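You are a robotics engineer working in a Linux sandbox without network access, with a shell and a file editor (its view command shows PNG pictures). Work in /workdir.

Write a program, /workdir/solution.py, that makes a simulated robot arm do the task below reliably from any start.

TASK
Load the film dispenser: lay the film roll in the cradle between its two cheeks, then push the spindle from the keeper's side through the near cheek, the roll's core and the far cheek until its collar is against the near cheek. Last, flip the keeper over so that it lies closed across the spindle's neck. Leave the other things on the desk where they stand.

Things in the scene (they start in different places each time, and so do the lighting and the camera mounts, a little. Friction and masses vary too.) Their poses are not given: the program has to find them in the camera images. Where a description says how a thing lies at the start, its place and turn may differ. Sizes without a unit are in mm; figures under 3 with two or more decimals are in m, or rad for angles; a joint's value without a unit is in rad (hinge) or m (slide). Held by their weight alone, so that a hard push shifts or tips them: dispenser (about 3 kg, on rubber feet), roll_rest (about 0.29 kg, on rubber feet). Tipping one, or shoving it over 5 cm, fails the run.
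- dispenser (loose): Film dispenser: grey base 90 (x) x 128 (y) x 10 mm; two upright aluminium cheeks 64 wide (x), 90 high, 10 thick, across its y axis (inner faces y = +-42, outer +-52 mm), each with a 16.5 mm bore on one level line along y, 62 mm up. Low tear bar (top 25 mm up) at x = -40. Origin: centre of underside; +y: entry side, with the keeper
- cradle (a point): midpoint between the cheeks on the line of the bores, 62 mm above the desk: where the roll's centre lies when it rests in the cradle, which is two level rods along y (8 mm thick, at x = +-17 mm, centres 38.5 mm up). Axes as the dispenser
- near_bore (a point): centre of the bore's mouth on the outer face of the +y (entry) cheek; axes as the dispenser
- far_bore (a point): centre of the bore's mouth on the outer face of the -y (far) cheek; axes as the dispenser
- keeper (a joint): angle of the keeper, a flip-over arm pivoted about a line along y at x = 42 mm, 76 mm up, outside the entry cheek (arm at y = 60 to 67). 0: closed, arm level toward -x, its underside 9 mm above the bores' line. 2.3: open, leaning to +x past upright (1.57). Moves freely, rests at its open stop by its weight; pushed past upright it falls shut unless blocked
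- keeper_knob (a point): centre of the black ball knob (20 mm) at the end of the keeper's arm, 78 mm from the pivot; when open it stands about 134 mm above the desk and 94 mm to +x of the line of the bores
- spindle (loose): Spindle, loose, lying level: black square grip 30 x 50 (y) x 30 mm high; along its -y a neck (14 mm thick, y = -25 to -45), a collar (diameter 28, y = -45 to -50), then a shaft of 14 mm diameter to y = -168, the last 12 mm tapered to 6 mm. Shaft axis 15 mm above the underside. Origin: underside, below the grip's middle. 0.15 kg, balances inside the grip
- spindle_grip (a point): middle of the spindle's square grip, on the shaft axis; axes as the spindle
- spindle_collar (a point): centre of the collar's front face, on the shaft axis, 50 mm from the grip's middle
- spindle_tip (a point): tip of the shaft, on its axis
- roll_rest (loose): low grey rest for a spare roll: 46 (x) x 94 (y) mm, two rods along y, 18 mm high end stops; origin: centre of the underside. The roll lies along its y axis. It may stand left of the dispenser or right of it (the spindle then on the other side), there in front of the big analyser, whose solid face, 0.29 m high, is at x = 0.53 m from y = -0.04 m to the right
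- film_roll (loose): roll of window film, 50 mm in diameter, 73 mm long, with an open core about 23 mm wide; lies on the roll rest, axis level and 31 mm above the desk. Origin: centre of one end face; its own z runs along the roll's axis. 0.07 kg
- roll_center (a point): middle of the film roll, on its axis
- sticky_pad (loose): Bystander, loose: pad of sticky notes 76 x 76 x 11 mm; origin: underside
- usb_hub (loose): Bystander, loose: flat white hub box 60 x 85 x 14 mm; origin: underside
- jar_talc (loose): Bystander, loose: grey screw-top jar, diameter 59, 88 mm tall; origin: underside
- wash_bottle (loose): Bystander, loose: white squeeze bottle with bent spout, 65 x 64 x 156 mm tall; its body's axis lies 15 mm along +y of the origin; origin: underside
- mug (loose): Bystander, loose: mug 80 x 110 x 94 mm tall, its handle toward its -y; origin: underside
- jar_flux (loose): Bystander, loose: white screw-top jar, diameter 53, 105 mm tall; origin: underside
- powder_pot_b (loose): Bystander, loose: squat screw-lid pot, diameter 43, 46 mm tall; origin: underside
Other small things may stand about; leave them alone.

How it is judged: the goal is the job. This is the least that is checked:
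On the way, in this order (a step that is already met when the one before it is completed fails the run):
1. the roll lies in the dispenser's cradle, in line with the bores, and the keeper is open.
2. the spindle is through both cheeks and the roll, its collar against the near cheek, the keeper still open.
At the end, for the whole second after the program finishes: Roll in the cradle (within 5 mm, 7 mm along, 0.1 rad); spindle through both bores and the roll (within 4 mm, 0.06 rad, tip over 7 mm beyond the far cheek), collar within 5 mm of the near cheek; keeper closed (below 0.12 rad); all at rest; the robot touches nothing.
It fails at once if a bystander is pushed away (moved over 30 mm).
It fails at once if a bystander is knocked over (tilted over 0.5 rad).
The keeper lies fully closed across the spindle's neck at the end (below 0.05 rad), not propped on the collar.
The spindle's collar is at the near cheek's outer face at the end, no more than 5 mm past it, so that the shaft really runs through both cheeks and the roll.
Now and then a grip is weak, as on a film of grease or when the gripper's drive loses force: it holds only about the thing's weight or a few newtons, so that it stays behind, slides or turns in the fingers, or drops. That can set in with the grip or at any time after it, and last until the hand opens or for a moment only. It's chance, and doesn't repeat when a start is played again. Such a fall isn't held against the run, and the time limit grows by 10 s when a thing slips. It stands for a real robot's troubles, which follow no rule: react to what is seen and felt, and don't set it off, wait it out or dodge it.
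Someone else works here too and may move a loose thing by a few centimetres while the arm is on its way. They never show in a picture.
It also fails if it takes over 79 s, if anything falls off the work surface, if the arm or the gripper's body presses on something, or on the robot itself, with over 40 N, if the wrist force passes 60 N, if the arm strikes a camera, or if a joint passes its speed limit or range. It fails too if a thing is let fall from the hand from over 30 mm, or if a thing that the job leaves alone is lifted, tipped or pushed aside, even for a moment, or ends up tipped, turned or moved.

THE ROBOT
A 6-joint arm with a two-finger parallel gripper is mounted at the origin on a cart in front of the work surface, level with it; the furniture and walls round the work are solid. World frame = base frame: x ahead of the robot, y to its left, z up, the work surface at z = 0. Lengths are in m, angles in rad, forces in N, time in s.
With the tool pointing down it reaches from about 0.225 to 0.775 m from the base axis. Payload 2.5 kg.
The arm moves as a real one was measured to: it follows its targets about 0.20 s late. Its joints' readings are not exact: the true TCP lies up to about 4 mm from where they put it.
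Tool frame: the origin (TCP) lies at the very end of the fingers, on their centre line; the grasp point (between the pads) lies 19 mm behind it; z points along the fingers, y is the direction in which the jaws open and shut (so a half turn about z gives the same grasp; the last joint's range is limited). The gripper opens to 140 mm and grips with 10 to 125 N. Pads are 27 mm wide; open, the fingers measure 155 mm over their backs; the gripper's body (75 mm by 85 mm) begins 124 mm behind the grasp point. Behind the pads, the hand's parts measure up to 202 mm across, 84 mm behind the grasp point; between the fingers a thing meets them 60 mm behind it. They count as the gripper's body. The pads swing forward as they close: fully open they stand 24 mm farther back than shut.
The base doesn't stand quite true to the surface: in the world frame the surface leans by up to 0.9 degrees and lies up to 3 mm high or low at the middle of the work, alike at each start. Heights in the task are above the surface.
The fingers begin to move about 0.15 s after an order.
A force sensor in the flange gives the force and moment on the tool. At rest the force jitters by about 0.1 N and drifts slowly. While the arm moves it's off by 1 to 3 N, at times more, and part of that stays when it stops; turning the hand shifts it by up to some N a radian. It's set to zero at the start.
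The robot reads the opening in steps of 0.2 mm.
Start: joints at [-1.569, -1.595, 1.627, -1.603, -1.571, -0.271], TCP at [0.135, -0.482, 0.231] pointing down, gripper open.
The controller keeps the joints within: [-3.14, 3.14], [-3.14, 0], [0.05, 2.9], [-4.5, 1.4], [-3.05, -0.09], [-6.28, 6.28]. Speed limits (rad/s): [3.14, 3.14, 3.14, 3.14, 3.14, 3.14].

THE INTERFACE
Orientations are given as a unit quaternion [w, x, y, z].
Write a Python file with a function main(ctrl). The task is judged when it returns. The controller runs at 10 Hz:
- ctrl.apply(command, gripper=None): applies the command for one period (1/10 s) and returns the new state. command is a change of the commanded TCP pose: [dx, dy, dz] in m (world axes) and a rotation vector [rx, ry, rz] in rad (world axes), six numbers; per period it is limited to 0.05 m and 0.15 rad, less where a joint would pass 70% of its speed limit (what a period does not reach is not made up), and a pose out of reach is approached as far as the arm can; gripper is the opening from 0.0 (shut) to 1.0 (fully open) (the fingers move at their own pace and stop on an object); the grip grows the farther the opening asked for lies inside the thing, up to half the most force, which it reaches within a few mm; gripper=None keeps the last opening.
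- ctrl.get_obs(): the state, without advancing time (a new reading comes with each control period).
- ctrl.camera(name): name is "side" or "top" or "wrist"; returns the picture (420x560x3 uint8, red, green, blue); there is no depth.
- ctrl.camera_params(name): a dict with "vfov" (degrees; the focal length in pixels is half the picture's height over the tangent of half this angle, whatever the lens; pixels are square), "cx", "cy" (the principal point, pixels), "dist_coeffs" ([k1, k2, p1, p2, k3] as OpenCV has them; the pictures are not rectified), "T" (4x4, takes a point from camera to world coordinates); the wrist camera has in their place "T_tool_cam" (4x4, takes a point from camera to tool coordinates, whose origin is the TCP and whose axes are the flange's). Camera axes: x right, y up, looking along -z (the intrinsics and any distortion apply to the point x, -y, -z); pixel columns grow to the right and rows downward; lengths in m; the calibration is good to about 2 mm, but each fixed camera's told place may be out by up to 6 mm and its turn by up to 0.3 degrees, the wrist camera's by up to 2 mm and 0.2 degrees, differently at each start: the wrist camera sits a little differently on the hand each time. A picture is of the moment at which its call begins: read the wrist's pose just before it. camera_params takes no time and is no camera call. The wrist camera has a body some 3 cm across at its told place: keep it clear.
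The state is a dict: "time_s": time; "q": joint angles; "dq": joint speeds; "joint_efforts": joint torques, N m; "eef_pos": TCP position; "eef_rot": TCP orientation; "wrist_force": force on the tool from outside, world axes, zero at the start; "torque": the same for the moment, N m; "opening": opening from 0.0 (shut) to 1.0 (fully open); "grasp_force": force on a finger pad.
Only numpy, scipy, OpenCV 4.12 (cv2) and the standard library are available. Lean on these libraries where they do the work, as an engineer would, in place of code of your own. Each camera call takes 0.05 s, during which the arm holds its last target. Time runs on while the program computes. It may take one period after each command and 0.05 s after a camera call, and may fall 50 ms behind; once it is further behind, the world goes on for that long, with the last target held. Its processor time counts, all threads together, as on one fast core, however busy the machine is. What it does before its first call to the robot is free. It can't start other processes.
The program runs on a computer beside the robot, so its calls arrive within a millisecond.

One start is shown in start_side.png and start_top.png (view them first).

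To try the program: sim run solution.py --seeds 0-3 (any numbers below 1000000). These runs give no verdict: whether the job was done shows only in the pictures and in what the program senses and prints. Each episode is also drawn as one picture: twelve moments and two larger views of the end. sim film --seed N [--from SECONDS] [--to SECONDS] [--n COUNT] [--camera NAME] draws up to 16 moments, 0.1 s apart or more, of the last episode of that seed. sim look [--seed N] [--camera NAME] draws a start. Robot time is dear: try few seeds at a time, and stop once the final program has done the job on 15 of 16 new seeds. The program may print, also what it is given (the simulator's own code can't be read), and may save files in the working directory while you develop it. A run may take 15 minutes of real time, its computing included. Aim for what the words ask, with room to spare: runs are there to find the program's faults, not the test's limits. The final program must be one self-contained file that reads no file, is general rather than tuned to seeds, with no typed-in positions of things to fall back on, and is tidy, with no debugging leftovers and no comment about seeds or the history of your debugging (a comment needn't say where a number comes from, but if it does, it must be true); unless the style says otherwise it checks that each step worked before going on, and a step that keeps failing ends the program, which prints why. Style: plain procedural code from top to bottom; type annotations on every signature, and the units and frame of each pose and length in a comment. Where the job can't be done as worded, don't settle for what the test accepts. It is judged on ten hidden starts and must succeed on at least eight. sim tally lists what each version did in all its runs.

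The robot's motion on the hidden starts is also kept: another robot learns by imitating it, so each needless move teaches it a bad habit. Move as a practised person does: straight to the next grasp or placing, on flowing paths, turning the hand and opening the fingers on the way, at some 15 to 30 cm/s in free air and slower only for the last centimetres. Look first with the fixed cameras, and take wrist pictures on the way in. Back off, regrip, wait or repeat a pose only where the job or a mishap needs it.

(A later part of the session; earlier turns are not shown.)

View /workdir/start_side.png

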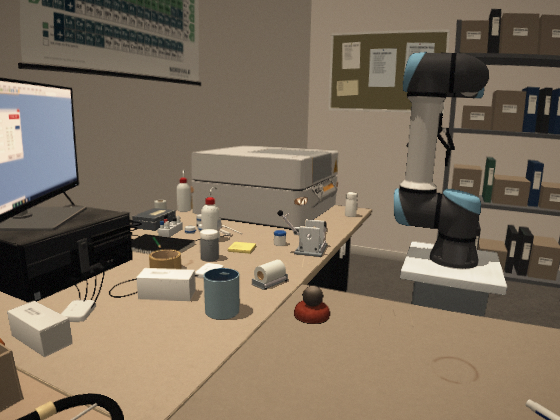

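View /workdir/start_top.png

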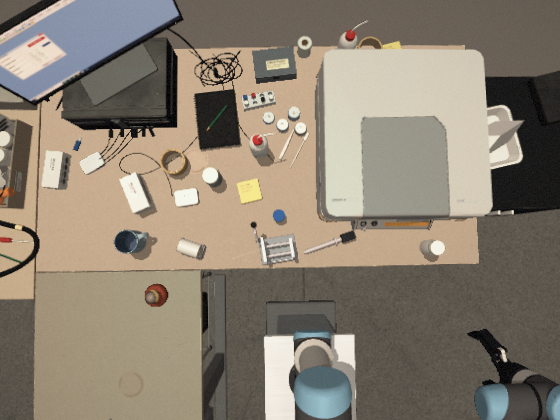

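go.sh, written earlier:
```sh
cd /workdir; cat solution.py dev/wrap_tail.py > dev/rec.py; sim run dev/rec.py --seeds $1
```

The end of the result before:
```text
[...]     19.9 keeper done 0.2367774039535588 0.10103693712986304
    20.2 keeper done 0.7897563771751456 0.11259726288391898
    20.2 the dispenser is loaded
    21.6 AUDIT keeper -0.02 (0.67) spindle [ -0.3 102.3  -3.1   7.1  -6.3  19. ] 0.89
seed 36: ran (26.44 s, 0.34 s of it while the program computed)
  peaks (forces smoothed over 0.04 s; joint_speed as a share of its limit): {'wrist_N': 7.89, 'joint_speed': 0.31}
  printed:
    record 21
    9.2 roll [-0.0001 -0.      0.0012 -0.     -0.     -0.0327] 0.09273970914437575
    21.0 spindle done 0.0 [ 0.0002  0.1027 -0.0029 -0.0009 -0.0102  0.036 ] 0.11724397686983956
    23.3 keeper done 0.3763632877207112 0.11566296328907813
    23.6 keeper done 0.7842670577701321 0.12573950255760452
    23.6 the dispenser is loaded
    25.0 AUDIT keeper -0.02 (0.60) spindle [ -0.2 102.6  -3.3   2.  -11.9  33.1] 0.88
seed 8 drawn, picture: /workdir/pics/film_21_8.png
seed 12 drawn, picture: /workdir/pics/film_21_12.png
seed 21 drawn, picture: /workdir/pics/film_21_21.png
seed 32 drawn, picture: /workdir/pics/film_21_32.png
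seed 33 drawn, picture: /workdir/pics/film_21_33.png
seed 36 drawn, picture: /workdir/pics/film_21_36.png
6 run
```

```bash
cd /workdir && cat -n solution.py | sed -n 1,560p
```

```bash
cd /workdir && cat -n solution.py | sed -n 560,900p
```

```bash
cd /workdir && cat -n solution.py | sed -n '900,$p'; cat dev/wrap_tail.py dev/go.sh dev/ed.py; sim tally | tail -30
```

```text
     1	"""Load the film dispenser: roll into the cradle, spindle through it, keeper shut.
     2	
     3	The things are found in the top camera's picture, then followed in the wrist camera's by fitting
     4	their edges. The hand moves on splines that are checked for clearance and follow those estimates.
     5	
     6	Conventions. A pose is [x, y, z, yaw, pitch, roll] in m and rad: turns about z, then x, then y.
     7	Every thing's axis is its frame's y, with z up. The frames' origins are
     8	  dispenser: on the line of the bores, midway between the cheeks (+y: the keeper's side);
     9	  roll:      its centre;
    10	  spindle:   the middle of its grip (the tip lies along -y);
    11	  hand:      the TCP, with z back along the fingers, x across the jaws and the camera toward -y.
    12	"""
    13	from dataclasses import dataclass, field, replace
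    14	from itertools import product
    15	from typing import Any, Callable, Sequence
    16	
    17	import cv2
    18	import numpy as np
    19	from scipy.interpolate import BSpline
    20	from scipy.spatial import ConvexHull
    21	from scipy.spatial.transform import Rotation
    22	
    23	cv2.setNumThreads(1)
    24	Array = np.ndarray
    25	MM = 1e-3
    26	
    27	# ---------------------------------------------------------------- poses
    28	
    29	
    30	def matrix(pose: Array) -> Array:
    31	    """4x4 transform of a pose (m, rad; same frame)."""
    32	    t = np.eye(4)
    33	    t[:3, :3] = Rotation.from_euler("ZXY", pose[3:]).as_matrix()
    34	    t[:3, 3] = pose[:3]
    35	    return t
    36	
    37	
    38	def vector(t: Array) -> Array:
    39	    """Pose (m, rad; same frame) of a 4x4 transform."""
    40	    return np.r_[t[:3, 3], Rotation.from_matrix(t[:3, :3]).as_euler("ZXY")]
    41	
    42	
    43	def compose(outer: Array, inner: Array) -> Array:
    44	    """The pose `inner`, given in the frame `outer`, in outer's own parent frame (m, rad)."""
    45	    return vector(matrix(outer) @ matrix(inner))
    46	
    47	
    48	def inverse(pose: Array) -> Array:
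    49	    """Pose of the parent frame in the frame `pose` (m, rad)."""
    50	    return vector(np.linalg.inv(matrix(pose)))
    51	
    52	
    53	def shift(x: float = 0.0, y: float = 0.0, z: float = 0.0, yaw: float = 0.0, pitch: float = 0.0,
    54	          roll: float = 0.0) -> Array:
    55	    """A pose from its named parts (m, rad; any frame)."""
    56	    return np.array([x, y, z, yaw, pitch, roll], float)
    57	
    58	
    59	def wrap(angle: float, period: float = 2 * np.pi) -> float:
    60	    """The angle (rad) brought within half a period of zero."""
    61	    return (angle + period / 2) % period - period / 2
    62	
    63	
    64	# ---------------------------------------------------------------- shapes
    65	
    66	
    67	# Directions of the planes that bound a part where it hides another.
    68	BOUNDS = np.array([d for d in product((-1, 0, 1), repeat=3) if any(d) and not (d[1] and d[2])], np.float32)
    69	
    70	
    71	@dataclass
    72	class Shape:
    73	    """A union of convex parts, with points sampled along their edges (m, the thing's frame)."""
    74	    extents: Array   # (14, P) how far each of the P parts reaches along each of BOUNDS
    75	    parts: Array     # (N,) the part that each point belongs to
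    76	    points: Array    # (N, 3) edge points
    77	    tangents: Array  # (N, 3) edge directions
    78	    normals: Array   # (N, 2, 3) normals of the two faces that meet there
    79	    levels: Array    # (N, 2) distances of those faces from the origin
    80	    sharp: Array     # (N,) whether they meet in a crease
    81	    lengths: Array   # (N,) length of edge that each point stands for
    82	    against_desk: bool = True  # whether its silhouette is seen against the desk
    83	
    84	
    85	def box(x: Sequence[float], y: Sequence[float], z: Sequence[float]) -> Array:
    86	    """Corners of a box from its extents (mm, the thing's frame)."""
    87	    return np.array([[a, b, c] for a in x for b in y for c in z], float)
    88	
    89	
    90	def rounded(half: Sequence[float], radius: float) -> Array:
    91	    """Corners of a centred box with rounded edges, from its half sizes (mm, the thing's frame)."""
    92	    ball = lathe([(radius * np.sin(a), radius * np.cos(a)) for a in np.radians([-90, -60, -30, 0, 30, 60, 90])],
    93	                 sides=12, phase=0)
    94	    return (box(*[(radius - h, h - radius) for h in half])[:, None] + ball.round(6)).reshape(-1, 3)
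    95	
    96	
    97	def lathe(profile: Sequence[tuple[float, float]], x: float = 0.0, z: float = 0.0, sides: int = 16,
    98	          phase: float = 0.5) -> Array:
    99	    """Corners of a round part along y through (x, z), from (y, radius) pairs (mm, the thing's frame)."""
   100	    turn = (np.arange(sides) + phase) * 2 * np.pi / sides
   101	    return np.array([[x + r * np.cos(a), y, z + r * np.sin(a)] for y, r in profile for a in turn])
   102	
   103	
   104	def make_shape(parts: Sequence[Array], spacing: float = 4.0) -> Shape:
   105	    """A shape from the corners of its convex parts; corners and edge spacing in mm, the thing's frame."""
   106	    samples = []
   107	    for index, corners in enumerate(parts):
   108	        hull = ConvexHull(corners * MM)
   109	        for face, neighbours in enumerate(hull.neighbors):
   110	            for k, other in enumerate(neighbours):
   111	                pair = hull.equations[[face, other], :3]
   112	                if other < face or pair[0] @ pair[1] > 0.9999:
   113	                    continue
   114	                a, b = hull.points[np.delete(hull.simplices[face], k)]
   115	                length = np.linalg.norm(b - a)
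   116	                count = max(1, round(length / (spacing * MM)))
   117	                samples += [(index, a + (b - a) * (i + 0.5) / count, (b - a) / length, pair, pair @ a,
   118	                             pair[0] @ pair[1] < 0.5, length / count) for i in range(count)]
   119	    extents = np.array([(BOUNDS @ corners.T).max(axis=1) * MM for corners in parts]).T
   120	    return Shape(extents, *map(np.array, zip(*samples)))
   121	
   122	
   123	def upright(corners: Array) -> Array:
   124	    """Corners of a part along y (mm), stood up along z."""
   125	    return corners[:, [0, 2, 1]]
   126	
   127	
   128	def keeper_parts(angle: float) -> list[Array]:
   129	    """Corners of the keeper's arm and knob at a hinge angle (rad), in mm in the dispenser's frame."""
   130	    arm = box((-70, 4), (60, 67), (-5, 5))
   131	    knob = upright(lathe([(10.2 * np.sin(a), 10.2 * np.cos(a)) for a in np.linspace(-1.3, 1.3, 6)], sides=12))
   132	    hinge = Rotation.from_rotvec([0, angle, 0])
   133	    return [hinge.apply(part) + [42, 0, 14] for part in (arm, knob + [-78, 63.5, 0])]
   134	
   135	
   136	ROD_PARTS = [lathe([(-42, 4), (42, 4)], x, -23.5, 12) for x in (-17, 17)]
   137	CHEEK_PARTS = [box((-32, 32), (-52, -42), (-52, 28)), box((-32, 32), (42, 52), (-52, 28)), box((32, 50), (42, 52), (4, 24))]
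   138	DISPENSER = make_shape([rounded((45, 64, 4.5), 3) - [0, 0, 56.5], *CHEEK_PARTS, *ROD_PARTS, *keeper_parts(2.3)])
   139	CHEEKS = make_shape(CHEEK_PARTS)
   140	RODS = replace(make_shape(ROD_PARTS), against_desk=False)
   141	KEEPER_OPEN = make_shape(keeper_parts(2.3), 2)
   142	KEEPER_SHUT = make_shape(keeper_parts(0.0), 2)
   143	ROLL_PARTS = [lathe([(-36, 24.5), (-35.5, 25), (35.5, 25), (36, 24.5)], sides=32), lathe([(-36.5, 13.5), (36.5, 13.5)])]
   144	REST_PARTS = [box((-23, 23), y, z) for y, z in (((-47, 47), (-30, -27)), ((43, 47), (-27, -13)), ((-47, -43), (-27, -13)))]
   145	ROLL = make_shape(ROLL_PARTS, 3)
   146	ROLL_ON_REST = make_shape(ROLL_PARTS + REST_PARTS, 3)
   147	# The top camera is too far off to tell the core from the film.
   148	PLAIN_ROLL_PART = lathe([(-36.5, 25), (36.5, 25)], sides=32)
   149	PLAIN_ROLL = make_shape([PLAIN_ROLL_PART])
   150	PLAIN_ROLL_ON_REST = make_shape([PLAIN_ROLL_PART, *REST_PARTS])
   151	SPINDLE = make_shape([rounded((15, 25, 15), 4), lathe([(-45, 14), (-50, 14)]),
   152	                      lathe([(-25, 7), (-156, 7), (-168, 3)], sides=24)], 3)
   153	TALC_JAR = make_shape([upright(lathe([(-88, 29.5), (0, 29.5)], sides=32))])
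   154	FLUX_JAR = make_shape([upright(lathe([(-105, 26.5), (0, 26.5)], sides=32))])
   155	MUG = make_shape([upright(lathe([(-94, 40), (0, 40)], sides=32)), box((-6, 6), (-70, -38), (-70, -20))])
   156	
   157	
   158	def blocked(shape: Shape, eye: Array, points: Array, reach: float, swell: float = -0.3 * MM) -> Array:
   159	    """(P, N): which parts, grown by `swell`, the rays from the eye meet within `reach` times the way to the points.
   160	
   161	    Lengths in m, the shape's frame.
   162	    """
   163	    slope = (BOUNDS @ (points - eye).T.astype(np.float32))[:, None] + np.float32(1e-9)
   164	    crossing = (shape.extents - (BOUNDS @ eye)[:, None] + swell).astype(np.float32)[..., None] / slope
   165	    return np.where(slope < 0, crossing, 0).max(axis=0) < np.where(slope < 0, reach, crossing).min(axis=0)
   166	
   167	
   168	# ---------------------------------------------------------------- pictures
   169	
   170	
   171	@dataclass
   172	class View:
   173	    """One picture with its camera."""
   174	    image: Array       # float32 red, green, blue
   175	    usable: Array      # 0 where the gripper or the picture's border is
   176	    intrinsics: Array  # 3x3, pixels
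   177	    distortion: Array
   178	    camera: Array      # 4x4, camera (OpenCV axes) to the frame the view is given in, m
   179	
   180	
   181	def make_view(image: Array, params: dict, mount: Array) -> View:
   182	    """A view from a picture; `mount` (4x4, m) takes the told camera frame to the view's frame."""
   183	    focal = image.shape[0] / 2 / np.tan(np.radians(params["vfov"]) / 2)
   184	    intrinsics = np.array([[focal, 0, params["cx"] - 0.5], [0, focal, params["cy"] - 0.5], [0, 0, 1]])
   185	    usable = np.zeros(image.shape[:2], np.uint8)
   186	    usable[2:-2, 2:-2] = 1
   187	    return View(image.astype(np.float32), usable, intrinsics, np.asarray(params["dist_coeffs"], float),
   188	                mount @ np.diag([1.0, -1.0, -1.0, 1.0]))
   189	
   190	
   191	def project(view: View, points: Array) -> tuple[Array, Array]:
   192	    """Pixels (N, 2) of points (m, the view's frame) and their derivatives (N, 2, 3) in pixels per m."""
   193	    turn = view.camera[:3, :3]
   194	    local = (points - view.camera[:3, 3]) @ turn
   195	    local[:, 2] = np.maximum(local[:, 2], np.hypot(local[:, 0], local[:, 1]) / 1.5)
   196	    pixels, jacobian = cv2.projectPoints(local, np.zeros(3), np.zeros(3), view.intrinsics, view.distortion)
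   197	    return pixels[:, 0], jacobian[:, 3:6].reshape(-1, 2, 3) @ turn.T
   198	
   199	
   200	def outline(view: View, shape: Shape, pose: Array,
   201	            covers: Sequence[tuple[Shape, Array]] = ()) -> tuple[Array, Array, Array, Array]:
   202	    """The edges that a shape at a pose shows, less what other shapes cover (m, rad; the view's frame).
   203	
   204	    Returns points, outward directions across the line of sight, which points lie on the
   205	    silhouette, and the length of edge (m) that each stands for.
   206	    """
   207	    t = matrix(pose)
   208	    eye = (view.camera[:3, 3] - t[:3, 3]) @ t[:3, :3]
   209	    facing = (shape.normals.reshape(-1, 3) @ eye).reshape(-1, 2) > shape.levels
   210	    turning = facing[:, 0] != facing[:, 1]
   211	    pick = np.flatnonzero(turning | (shape.sharp & facing[:, 0]))
   212	    others = np.arange(shape.extents.shape[1])[:, None] != shape.parts
   213	    pick = pick[~(blocked(shape, eye, shape.points[pick], 1.0) & others[:, pick]).any(axis=0)]
   214	    points = shape.points[pick]
   215	    across = np.cross(shape.tangents[pick], points - eye)
   216	    size = np.linalg.norm(across, axis=1) + 1e-12
   217	    lengths = shape.lengths[pick] * size / np.linalg.norm(points - eye, axis=1)
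   218	    across *= (np.where(np.einsum("nj,nj->n", across, shape.normals[pick].sum(1)) < 0, -1, 1) / size)[:, None]
   219	    backed = (blocked(shape, eye, points + 1.5 * MM * across, 3.0) & others[:, pick]).any(axis=0)
   220	    rim = turning[pick] & ~backed & shape.against_desk
   221	    points, across = points @ t[:3, :3].T + t[:3, 3], across @ t[:3, :3].T
   222	    for cover, cover_pose in covers:
   223	        c = matrix(cover_pose)
   224	        eye = (view.camera[:3, 3] - c[:3, 3]) @ c[:3, :3]
   225	        lengths[blocked(cover, eye, (points - c[:3, 3]) @ c[:3, :3], 1.0, 2 * MM).any(axis=0)] = 0
   226	    keep = lengths > 0.3 * MM
   227	    return points[keep], across[keep], rim[keep], lengths[keep]
   228	
   229	
   230	def shades(rgb: Array) -> tuple[Array, Array]:
   231	    """Log brightness and warmth (log of red over blue: high on the desk, and blind to shadows)."""
   232	    red, green, blue = rgb[..., 0], rgb[..., 1], rgb[..., 2]
   233	    return np.log(red + green + blue + 60), np.log((red + 10) / (blue + 10))
   234	
   235	
   236	def search(view: View, shape: Shape, centre: Array, half: Sequence[float], yaws: Array, cell: float,
   237	           count: int, covers: Sequence[tuple[Shape, Array]] = ()) -> list[Array]:
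   238	    """Match a shape's edges over a level window; returns the `count` best distinct poses.
   239	
   240	    centre: pose (m, rad) at the window's middle; half: its half sizes along x and y; cell: grid
   241	    step (m); yaws in rad; all in the view's frame.
   242	    """
   243	    eye = view.camera[:3, 3]
   244	    margin = int(1.3 * np.linalg.norm(shape.points, axis=1).max() / cell) + 2
   245	    nx, ny = (2 * int(h / cell) + 1 for h in half)
   246	    corner = centre[:2] - cell * np.array([margin + nx // 2, margin + ny // 2])
   247	    grid_to_ray = view.camera[:3, :3].T @ np.c_[[cell, 0, 0], [0, cell, 0], np.r_[corner, centre[2]] - eye]
   248	    maps = cv2.initUndistortRectifyMap(view.intrinsics, view.distortion, np.linalg.inv(grid_to_ray), np.eye(3),
   249	                                       (nx + 2 * margin, ny + 2 * margin), cv2.CV_32FC1)
   250	    pixel = np.linalg.norm(centre[:3] - eye) / view.intrinsics[0, 0]
   251	    flat = cv2.remap(cv2.GaussianBlur(view.image, (0, 0), 0.55 * cell / pixel), *maps, cv2.INTER_LINEAR)
   252	    usable = cv2.erode(cv2.remap(view.usable, *maps, cv2.INTER_NEAREST), None)
   253	    steps = []
   254	    for shade, full in zip(shades(flat), (0.25, 0.12)):
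   255	        gx, gy = (cv2.Sobel(shade, -1, *order, scale=0.25) for order in ((1, 0), (0, 1)))
   256	        size = cv2.magnitude(gx, gy) + 1e-6
   257	        steps.append((gx / size, gy / size, usable * size / (size + full / 2)))
   258	    responses = np.empty((2, 16) + usable.shape, np.uint16)
   259	    for k in range(8):
   260	        along = [x * np.float32(np.cos(k * np.pi / 8)) + y * np.float32(np.sin(k * np.pi / 8)) for x, y, _ in steps]
< truncated lines 261-323 >
...323	
   324	    Returns the pose, its covariance, the share of the visible outline that lies on an edge in the
   325	    picture, and the length of that outline (m).
   326	    """
   327	    prior, stiffness = pose, np.linalg.inv(cov)
   328	    for reach in reaches:
   329	        points, across, rim, lengths = outline(view, shape, pose, covers)
   330	        if len(points) < 10:
   331	            return prior, cov, 0.0, 0.0
   332	        pixels, slopes = project(view, points)
   333	        col, row = np.clip(np.rint(pixels).astype(int), 0, np.array(view.usable.shape[::-1]) - 1).T
   334	        keep = view.usable[row, col] > 0
   335	        if keep.sum() < 10:
   336	            return prior, cov, 0.0, 0.0
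   337	        points, across, rim, lengths, pixels, slopes = (a[keep] for a in (points, across, rim, lengths, pixels, slopes))
   338	        normals = np.einsum("nji,nj->ni", np.linalg.inv(slopes @ slopes.transpose(0, 2, 1)),
   339	                            np.einsum("nij,nj->ni", slopes, across))
   340	        normals /= np.linalg.norm(normals, axis=1, keepdims=True)
   341	        pull = np.einsum("ni,nij->nj", normals, slopes)
   342	        axes = np.array([[0, 0, 1], [np.cos(pose[3]), np.sin(pose[3]), 0], matrix(pose)[:3, 1]])
   343	        jacobian = np.c_[pull, np.cross(points - pose[:3], pull) @ axes.T]
   344	        place, quality = measure_edges(view, pixels, normals, rim, reach)
   345	        step, rows = np.zeros(6), np.arange(len(points))
   346	        for width in np.geomspace(0.7 * reach, 0.8, 7):
   347	            match = quality * np.exp(-0.5 * ((place - (jacobian @ step)[:, None]) / width) ** 2)
   348	            best = match.argmax(axis=1)
   349	            weight = match[rows, best] * lengths / (4 * MM)
   350	            information = stiffness + (jacobian.T * weight) @ jacobian
   351	            step = np.linalg.solve(information, (jacobian.T * weight) @ place[rows, best] + stiffness @ (prior - pose))
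   352	        pose = pose + step
   353	    return pose, np.linalg.inv(information), float(np.average(match[rows, best], weights=lengths)), lengths.sum()
   354	
   355	
   356	# ---------------------------------------------------------------- the scene
   357	
   358	
   359	@dataclass
   360	class Thing:
   361	    """What is known of a loose thing."""
   362	    name: str
   363	    shape: Shape
   364	    pose: Array           # m, rad; world frame, or the hand's frame while it is held
   365	    cov: Array            # 6x6 covariance of the pose
   366	    height: float         # m, of its origin when it lies on the desk
   367	    width: float          # m, between the pads
   368	    sure: float           # support (see fit) above which it need not be searched for
   369	    seen: float = -np.inf  # s, when the wrist camera last saw it, unless it has missed it since
   370	    slipped: bool = False  # whether it has moved in the present grip
   371	    picked: Array | None = None  # where it lay when last gripped (m, rad; world frame)
   372	
   373	
   374	@dataclass
   375	class Robot:
   376	    """The arm's state and what it knows of the scene."""
   377	    ctrl: Any
   378	    obs: dict
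   379	    target: Array   # commanded hand pose (m, rad; world frame)
   380	    opening: float  # commanded opening, m
   381	    things: dict[str, Thing] = field(default_factory=dict)
   382	    bystanders: list[Array] = field(default_factory=list)  # prisms, see obstacles()
   383	    held: Thing | None = None
   384	    last_picture: float = -np.inf  # s
   385	
   386	
   387	def spread(xy: float, z: float, yaw: float, tilt: float) -> Array:
   388	    """Covariance of a pose from its standard deviations (m, rad)."""
   389	    return np.diag(np.square([xy, xy, z, yaw, tilt, tilt]))
   390	
   391	
   392	TOOL_IN_HAND = np.array([[0.0, -1, 0, 0], [-1, 0, 0, 0], [0, 0, -1, 0], [0, 0, 0, 1]])
   393	DESK = (0.38, 0.72, -0.46, 0.62)  # m, world frame: the x and y span of the desk that the arm works on
   394	DESK_SLOPE = np.array([0.012, 0.009])  # rise of the desk per m of world x and y: the base stands a little askew
   395	ANALYSER = np.array([0.83, -0.39, 0.0, 0.30, 0.35, 0.0, 0.29])  # a prism, see obstacles()
   396	ALL_YAWS = np.arange(-np.pi, np.pi, 0.07)
   397	ROUGH = spread(0.008, 0.003, 0.08, 0.001)  # doubt in a pose that a search has found
   398	KNOWN = spread(0.001, 0.001, 0.005, 0.003)  # doubt in a pose that the wrist camera has given
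   399	SEEN = 0.52  # support (see fit) from which a picture is trusted
   400	
   401	
   402	def top_view(robot: Robot) -> View:
   403	    """A picture from the top camera, in the world frame."""
   404	    params = robot.ctrl.camera_params("top")
   405	    return make_view(robot.ctrl.camera("top"), params, params["T"])
   406	
   407	
   408	def on_slope(pose: Array) -> Array:
   409	    """The pose (m, rad; world frame) with the pitch and roll that the desk gives a thing."""
   410	    cos, sin = np.cos(pose[3]), np.sin(pose[3])
   411	    return np.r_[pose[:4], DESK_SLOPE @ [-sin, cos], -DESK_SLOPE @ [cos, sin]]
   412	
   413	
   414	def on_desk(robot: Robot, thing: Thing, pose: Array) -> Array:
   415	    """The pose (m, rad; world frame) lowered until the thing lies on the desk that the dispenser stands on."""
   416	    dispenser = robot.things["dispenser"]
   417	    level = dispenser.pose[2] - dispenser.height + DESK_SLOPE @ (pose[:2] - dispenser.pose[:2])
   418	    return on_slope(np.r_[pose[:2], level + thing.height, pose[3:]])
   419	
   420	
   421	def find(view: View, shape: Shape, span: Sequence[float], height: float, yaws: Array) -> tuple[Array, float]:
   422	    """Best pose of a shape in the top view, and its support; span (x, x, y, y) and height in m, world frame."""
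   423	    bounds = np.linspace(span[2], span[3], int((span[3] - span[2]) / 0.55) + 2)
   424	    fits = [fit(view, shape, pose, ROUGH, reaches=(3, 2))
   425	            for low, high in zip(bounds, bounds[1:])
   426	            for pose in search(view, shape, shift((span[0] + span[1]) / 2, (low + high) / 2, height),
   427	                               ((span[1] - span[0]) / 2, (high - low) / 2), yaws, 0.0035, 3)]
   428	    pose, _, support, _ = max(fits, key=lambda result: result[2])
   429	    return on_slope(np.r_[pose[:2], height, pose[3:]]), support
   430	
   431	
   432	def find_bystanders(view: View) -> list[Array]:
   433	    """Prisms (see obstacles()) round the bystanders that are tall enough to be in the hand's way."""
   434	    prisms = []
   435	    for shape, radius, height, span, yaws in ((TALC_JAR, 0.030, 0.088, (0.4, 0.9, 0.1, 0.62), [0.0]),
   436	                                              (FLUX_JAR, 0.027, 0.105, (0.4, 0.54, -0.62, -0.2), [0.0]),
   437	                                              (MUG, 0.040, 0.094, (0.4, 0.7, 0.45, 0.85), ALL_YAWS[::4])):
   438	        pose, support = find(view, shape, span, height, np.array(yaws))
   439	        if support > 0.5:
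   440	            prisms.append(np.array([*pose[:2], 0, 0, 0, radius, height]))
   441	            if shape is MUG:
   442	                prisms.append(np.array([*compose(pose, shift(y=-0.05))[:2], pose[3], 0, 0.014, 0.008, 0.085]))
   443	    # The wash bottle is known by its red cap; its spout may point any way.
   444	    places = np.mgrid[0.55:0.9:0.008, -0.04:0.5:0.008, 0.14:0.15].reshape(3, -1).T
   445	    colours = cv2.remap(view.image, project(view, places)[0][None].astype(np.float32), None, cv2.INTER_LINEAR)[0]
   446	    redness = colours[:, 0] / (colours[:, 1:].max(axis=1) + 20)
   447	    if redness.max() > 1.6:
   448	        prisms.append(np.array([*places[redness.argmax(), :2], 0, 0, 0, 0.06, 0.16]))
   449	    return prisms
   450	
   451	
   452	def survey(robot: Robot) -> None:
   453	    """Find everything in one picture from the top camera."""
   454	    view = top_view(robot)
   455	    dispenser = Thing("dispenser", DISPENSER, shift(), ROUGH, height=0.062, width=0.0, sure=0.56)
   456	    roll = Thing("roll", ROLL_ON_REST, shift(), ROUGH, height=0.025, width=0.05, sure=0.63)
   457	    spindle = Thing("spindle", SPINDLE, shift(), ROUGH, height=0.015, width=0.03, sure=0.72)
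   458	    for thing, shape, height, yaws in ((dispenser, DISPENSER, dispenser.height, np.arange(-0.72, 0.73, 0.08)),
   459	                                       (roll, PLAIN_ROLL_ON_REST, 0.031, np.arange(-0.9, 0.91, 0.1)),
   460	                                       (spindle, SPINDLE, spindle.height, ALL_YAWS)):
   461	        thing.pose, support = find(view, shape, DESK, height, yaws)
   462	        if support < SEEN:
   463	            raise Failure(f"the {thing.name} is not to be seen")
   464	        robot.things[thing.name] = thing
   465	    robot.bystanders = find_bystanders(view)
   466	
   467	
   468	def register(robot: Robot, offset: Array) -> None:
   469	    """Take the top camera's error (m, world x and y), as found on the roll, out of what only it has seen."""
   470	    if np.linalg.norm(offset) > 0.018:  # more than its error can be: the roll was moved
   471	        return
   472	    for thing in robot.things.values():
   473	        if thing.seen == -np.inf:
   474	            thing.pose, thing.cov = thing.pose + shift(*offset), spread(0.002, 0.002, 0.015, 0.001)
   475	    for prism in robot.bystanders:
   476	        prism[:2] += offset
   477	
   478	
   479	def world_pose(robot: Robot, thing: Thing) -> Array:
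   480	    """Where a thing is now (m, rad; world frame), held or not."""
   481	    return compose(hand_pose(robot), thing.pose) if thing is robot.held else thing.pose
   482	
   483	
   484	def covers_of(robot: Robot, thing: Thing) -> list[tuple[Shape, Array]]:
   485	    """The other things near enough to hide part of this one, with their world poses."""
   486	    here = world_pose(robot, thing)
   487	    others = [(other.shape, world_pose(robot, other)) for other in robot.things.values() if other is not thing]
   488	    return [(shape, pose) for shape, pose in others if np.linalg.norm(pose[:2] - here[:2]) < 0.33]
   489	
   490	
   491	def evidence(result: tuple[Array, Array, float, float]) -> float:
   492	    """How much of a fit's outline (m) lies on edges beyond what clutter would give."""
   493	    return (result[2] - 0.4) * result[3]
   494	
   495	
   496	def track(robot: Robot, view: View, thing: Thing) -> None:
   497	    """Update a lying thing from a wrist view, searching round it in case someone has moved it."""
   498	    covers = covers_of(robot, thing)
   499	    cov = thing.cov + spread(0.0004, 0.0002, 0.002, 0.0)
   500	    best = fit(view, thing.shape, thing.pose, cov, covers)
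   501	    if best[2] < thing.sure and best[3] > 0.06:
   502	        cell = 0.006 * (view.camera[2, 3] - thing.pose[2])
   503	        yaws = thing.pose[3] + np.arange(-0.4, 0.41, 0.08)
   504	        for pose in search(view, thing.shape, thing.pose, (0.06, 0.06), yaws, cell, 2, covers):
   505	            other = fit(view, thing.shape, pose, cov + spread(0.008, 0.0005, 0.06, 0.0), covers, (4, 3))
   506	            if other[2] > thing.sure and evidence(other) > max(1.25 * evidence(best), 0.05):
   507	                best = other
   508	    if (best[2] > SEEN and best[3] > 0.15) or (best[2] > 0.75 and best[3] > 0.06):
   509	        thing.pose, thing.cov, thing.seen = best[0], best[1], robot.obs["time_s"]
   510	    elif best[2] < 0.35 and best[3] > 0.06:
   511	        thing.seen = -np.inf  # it should be in sight, and is not
   512	
   513	
   514	def sight(robot: Robot, thing: Thing, guesses: Sequence[Array]) -> bool:
   515	    """Look for a thing in a wrist picture, at the guessed poses (m, rad; world frame) and on the desk round them."""
   516	    view, covers = wrist_view(robot), covers_of(robot, thing)
   517	    centre = on_desk(robot, thing, guesses[0])
   518	    yaws = ALL_YAWS if thing.name == "spindle" else centre[3] + np.arange(-1.6, 1.6, 0.08)
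   519	    shapes = (ROLL, ROLL_ON_REST) if thing.name == "roll" else (thing.shape,)
   520	    found = search(view, shapes[0], centre, (0.13, 0.13), yaws, 0.007 * (view.camera[2, 3] - centre[2]), 4, covers)
   521	    cov = spread(0.01, 0.003, 0.1, 0.003) if thing.name == "dispenser" else spread(0.01, 0.006, 0.1, 0.06)
   522	    best, shape = max(((fit(view, shape, pose, cov, covers, (8, 5, 3)), shape)
   523	                       for shape in shapes for pose in [*guesses, *found]), key=lambda item: evidence(item[0]))
   524	    if best[2] < thing.sure - 0.04 or best[3] < 0.18:
   525	        return False
   526	    thing.shape = shape
   527	    thing.pose, thing.cov, thing.seen = best[0], 4 * best[1], robot.obs["time_s"]
   528	    return True
   529	
   530	
   531	def track_held(robot: Robot, view: View) -> None:
   532	    """Update the held thing's pose in the hand from a wrist view; for the spindle, allow for a slip."""
   533	    thing, to_hand = robot.held, inverse(hand_pose(robot))
   534	    view = replace(view, camera=matrix(to_hand) @ view.camera)
   535	    covers = [(shape, compose(to_hand, pose)) for shape, pose in covers_of(robot, thing)]
   536	    play = np.diag(np.square([0, 0.006, 0.006, 0, 0.08, 0]))  # the ways in which it can move between the pads
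   537	    cov = thing.cov + spread(0.0001, 0.0, 0.0005, 0.0) + thing.slipped * play / 100
   538	    best = fit(view, thing.shape, thing.pose, cov, covers, (4, 3))
   539	    if thing.name == "spindle":
   540	        slips = [shift()]
   541	        if best[2] < 0.62:
   542	            slips += [shift(pitch=a) for a in (-0.2, 0.2, 0.45)] + [shift(y=0.009), shift(z=-0.012)]
   543	        other = max((fit(view, thing.shape, thing.pose + slip, cov + play, covers) for slip in slips), key=evidence)
   544	        if other[2] > max(best[2] + 0.16, 0.62):
   545	            best, thing.slipped = fit(view, thing.shape, other[0], cov + play, covers, (3, 3)), True
   546	    if best[2] > SEEN:
   547	        thing.pose, thing.cov, thing.seen = best[0], best[1], robot.obs["time_s"]
   548	
   549	
   550	def mask_gripper(view: View, hand: Array, opening: float) -> None:
   551	    """Blank out of a wrist view what the gripper hides at a hand pose (m, rad; world frame) and opening (m)."""
   552	    half = opening / 2 / MM
   553	    back = 24 * (half / 70) ** 2.4  # mm that the pads have swung back
   554	    pad = box((half, half + 8), (-12, 12), (back, back + 70))
   555	    links = np.vstack([box((half, half + 32), (-13, 13), (back + 72, back + 85)), box((10, 64), (-12, 16), (160,))])
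   556	    t = matrix(hand)
   557	    for part in (pad, links, pad * [-1, 1, 1], links * [-1, 1, 1], box((-42, 42), (-11, 32), (143,))):
   558	        pixels = project(view, part * MM @ t[:3, :3].T + t[:3, 3])[0]
   559	        cv2.fillConvexPoly(view.usable, cv2.convexHull(np.rint(pixels).astype(np.int32)), 0)
   560	    view.usable = cv2.erode(view.usable, np.ones((7, 7), np.uint8), borderValue=1)
```

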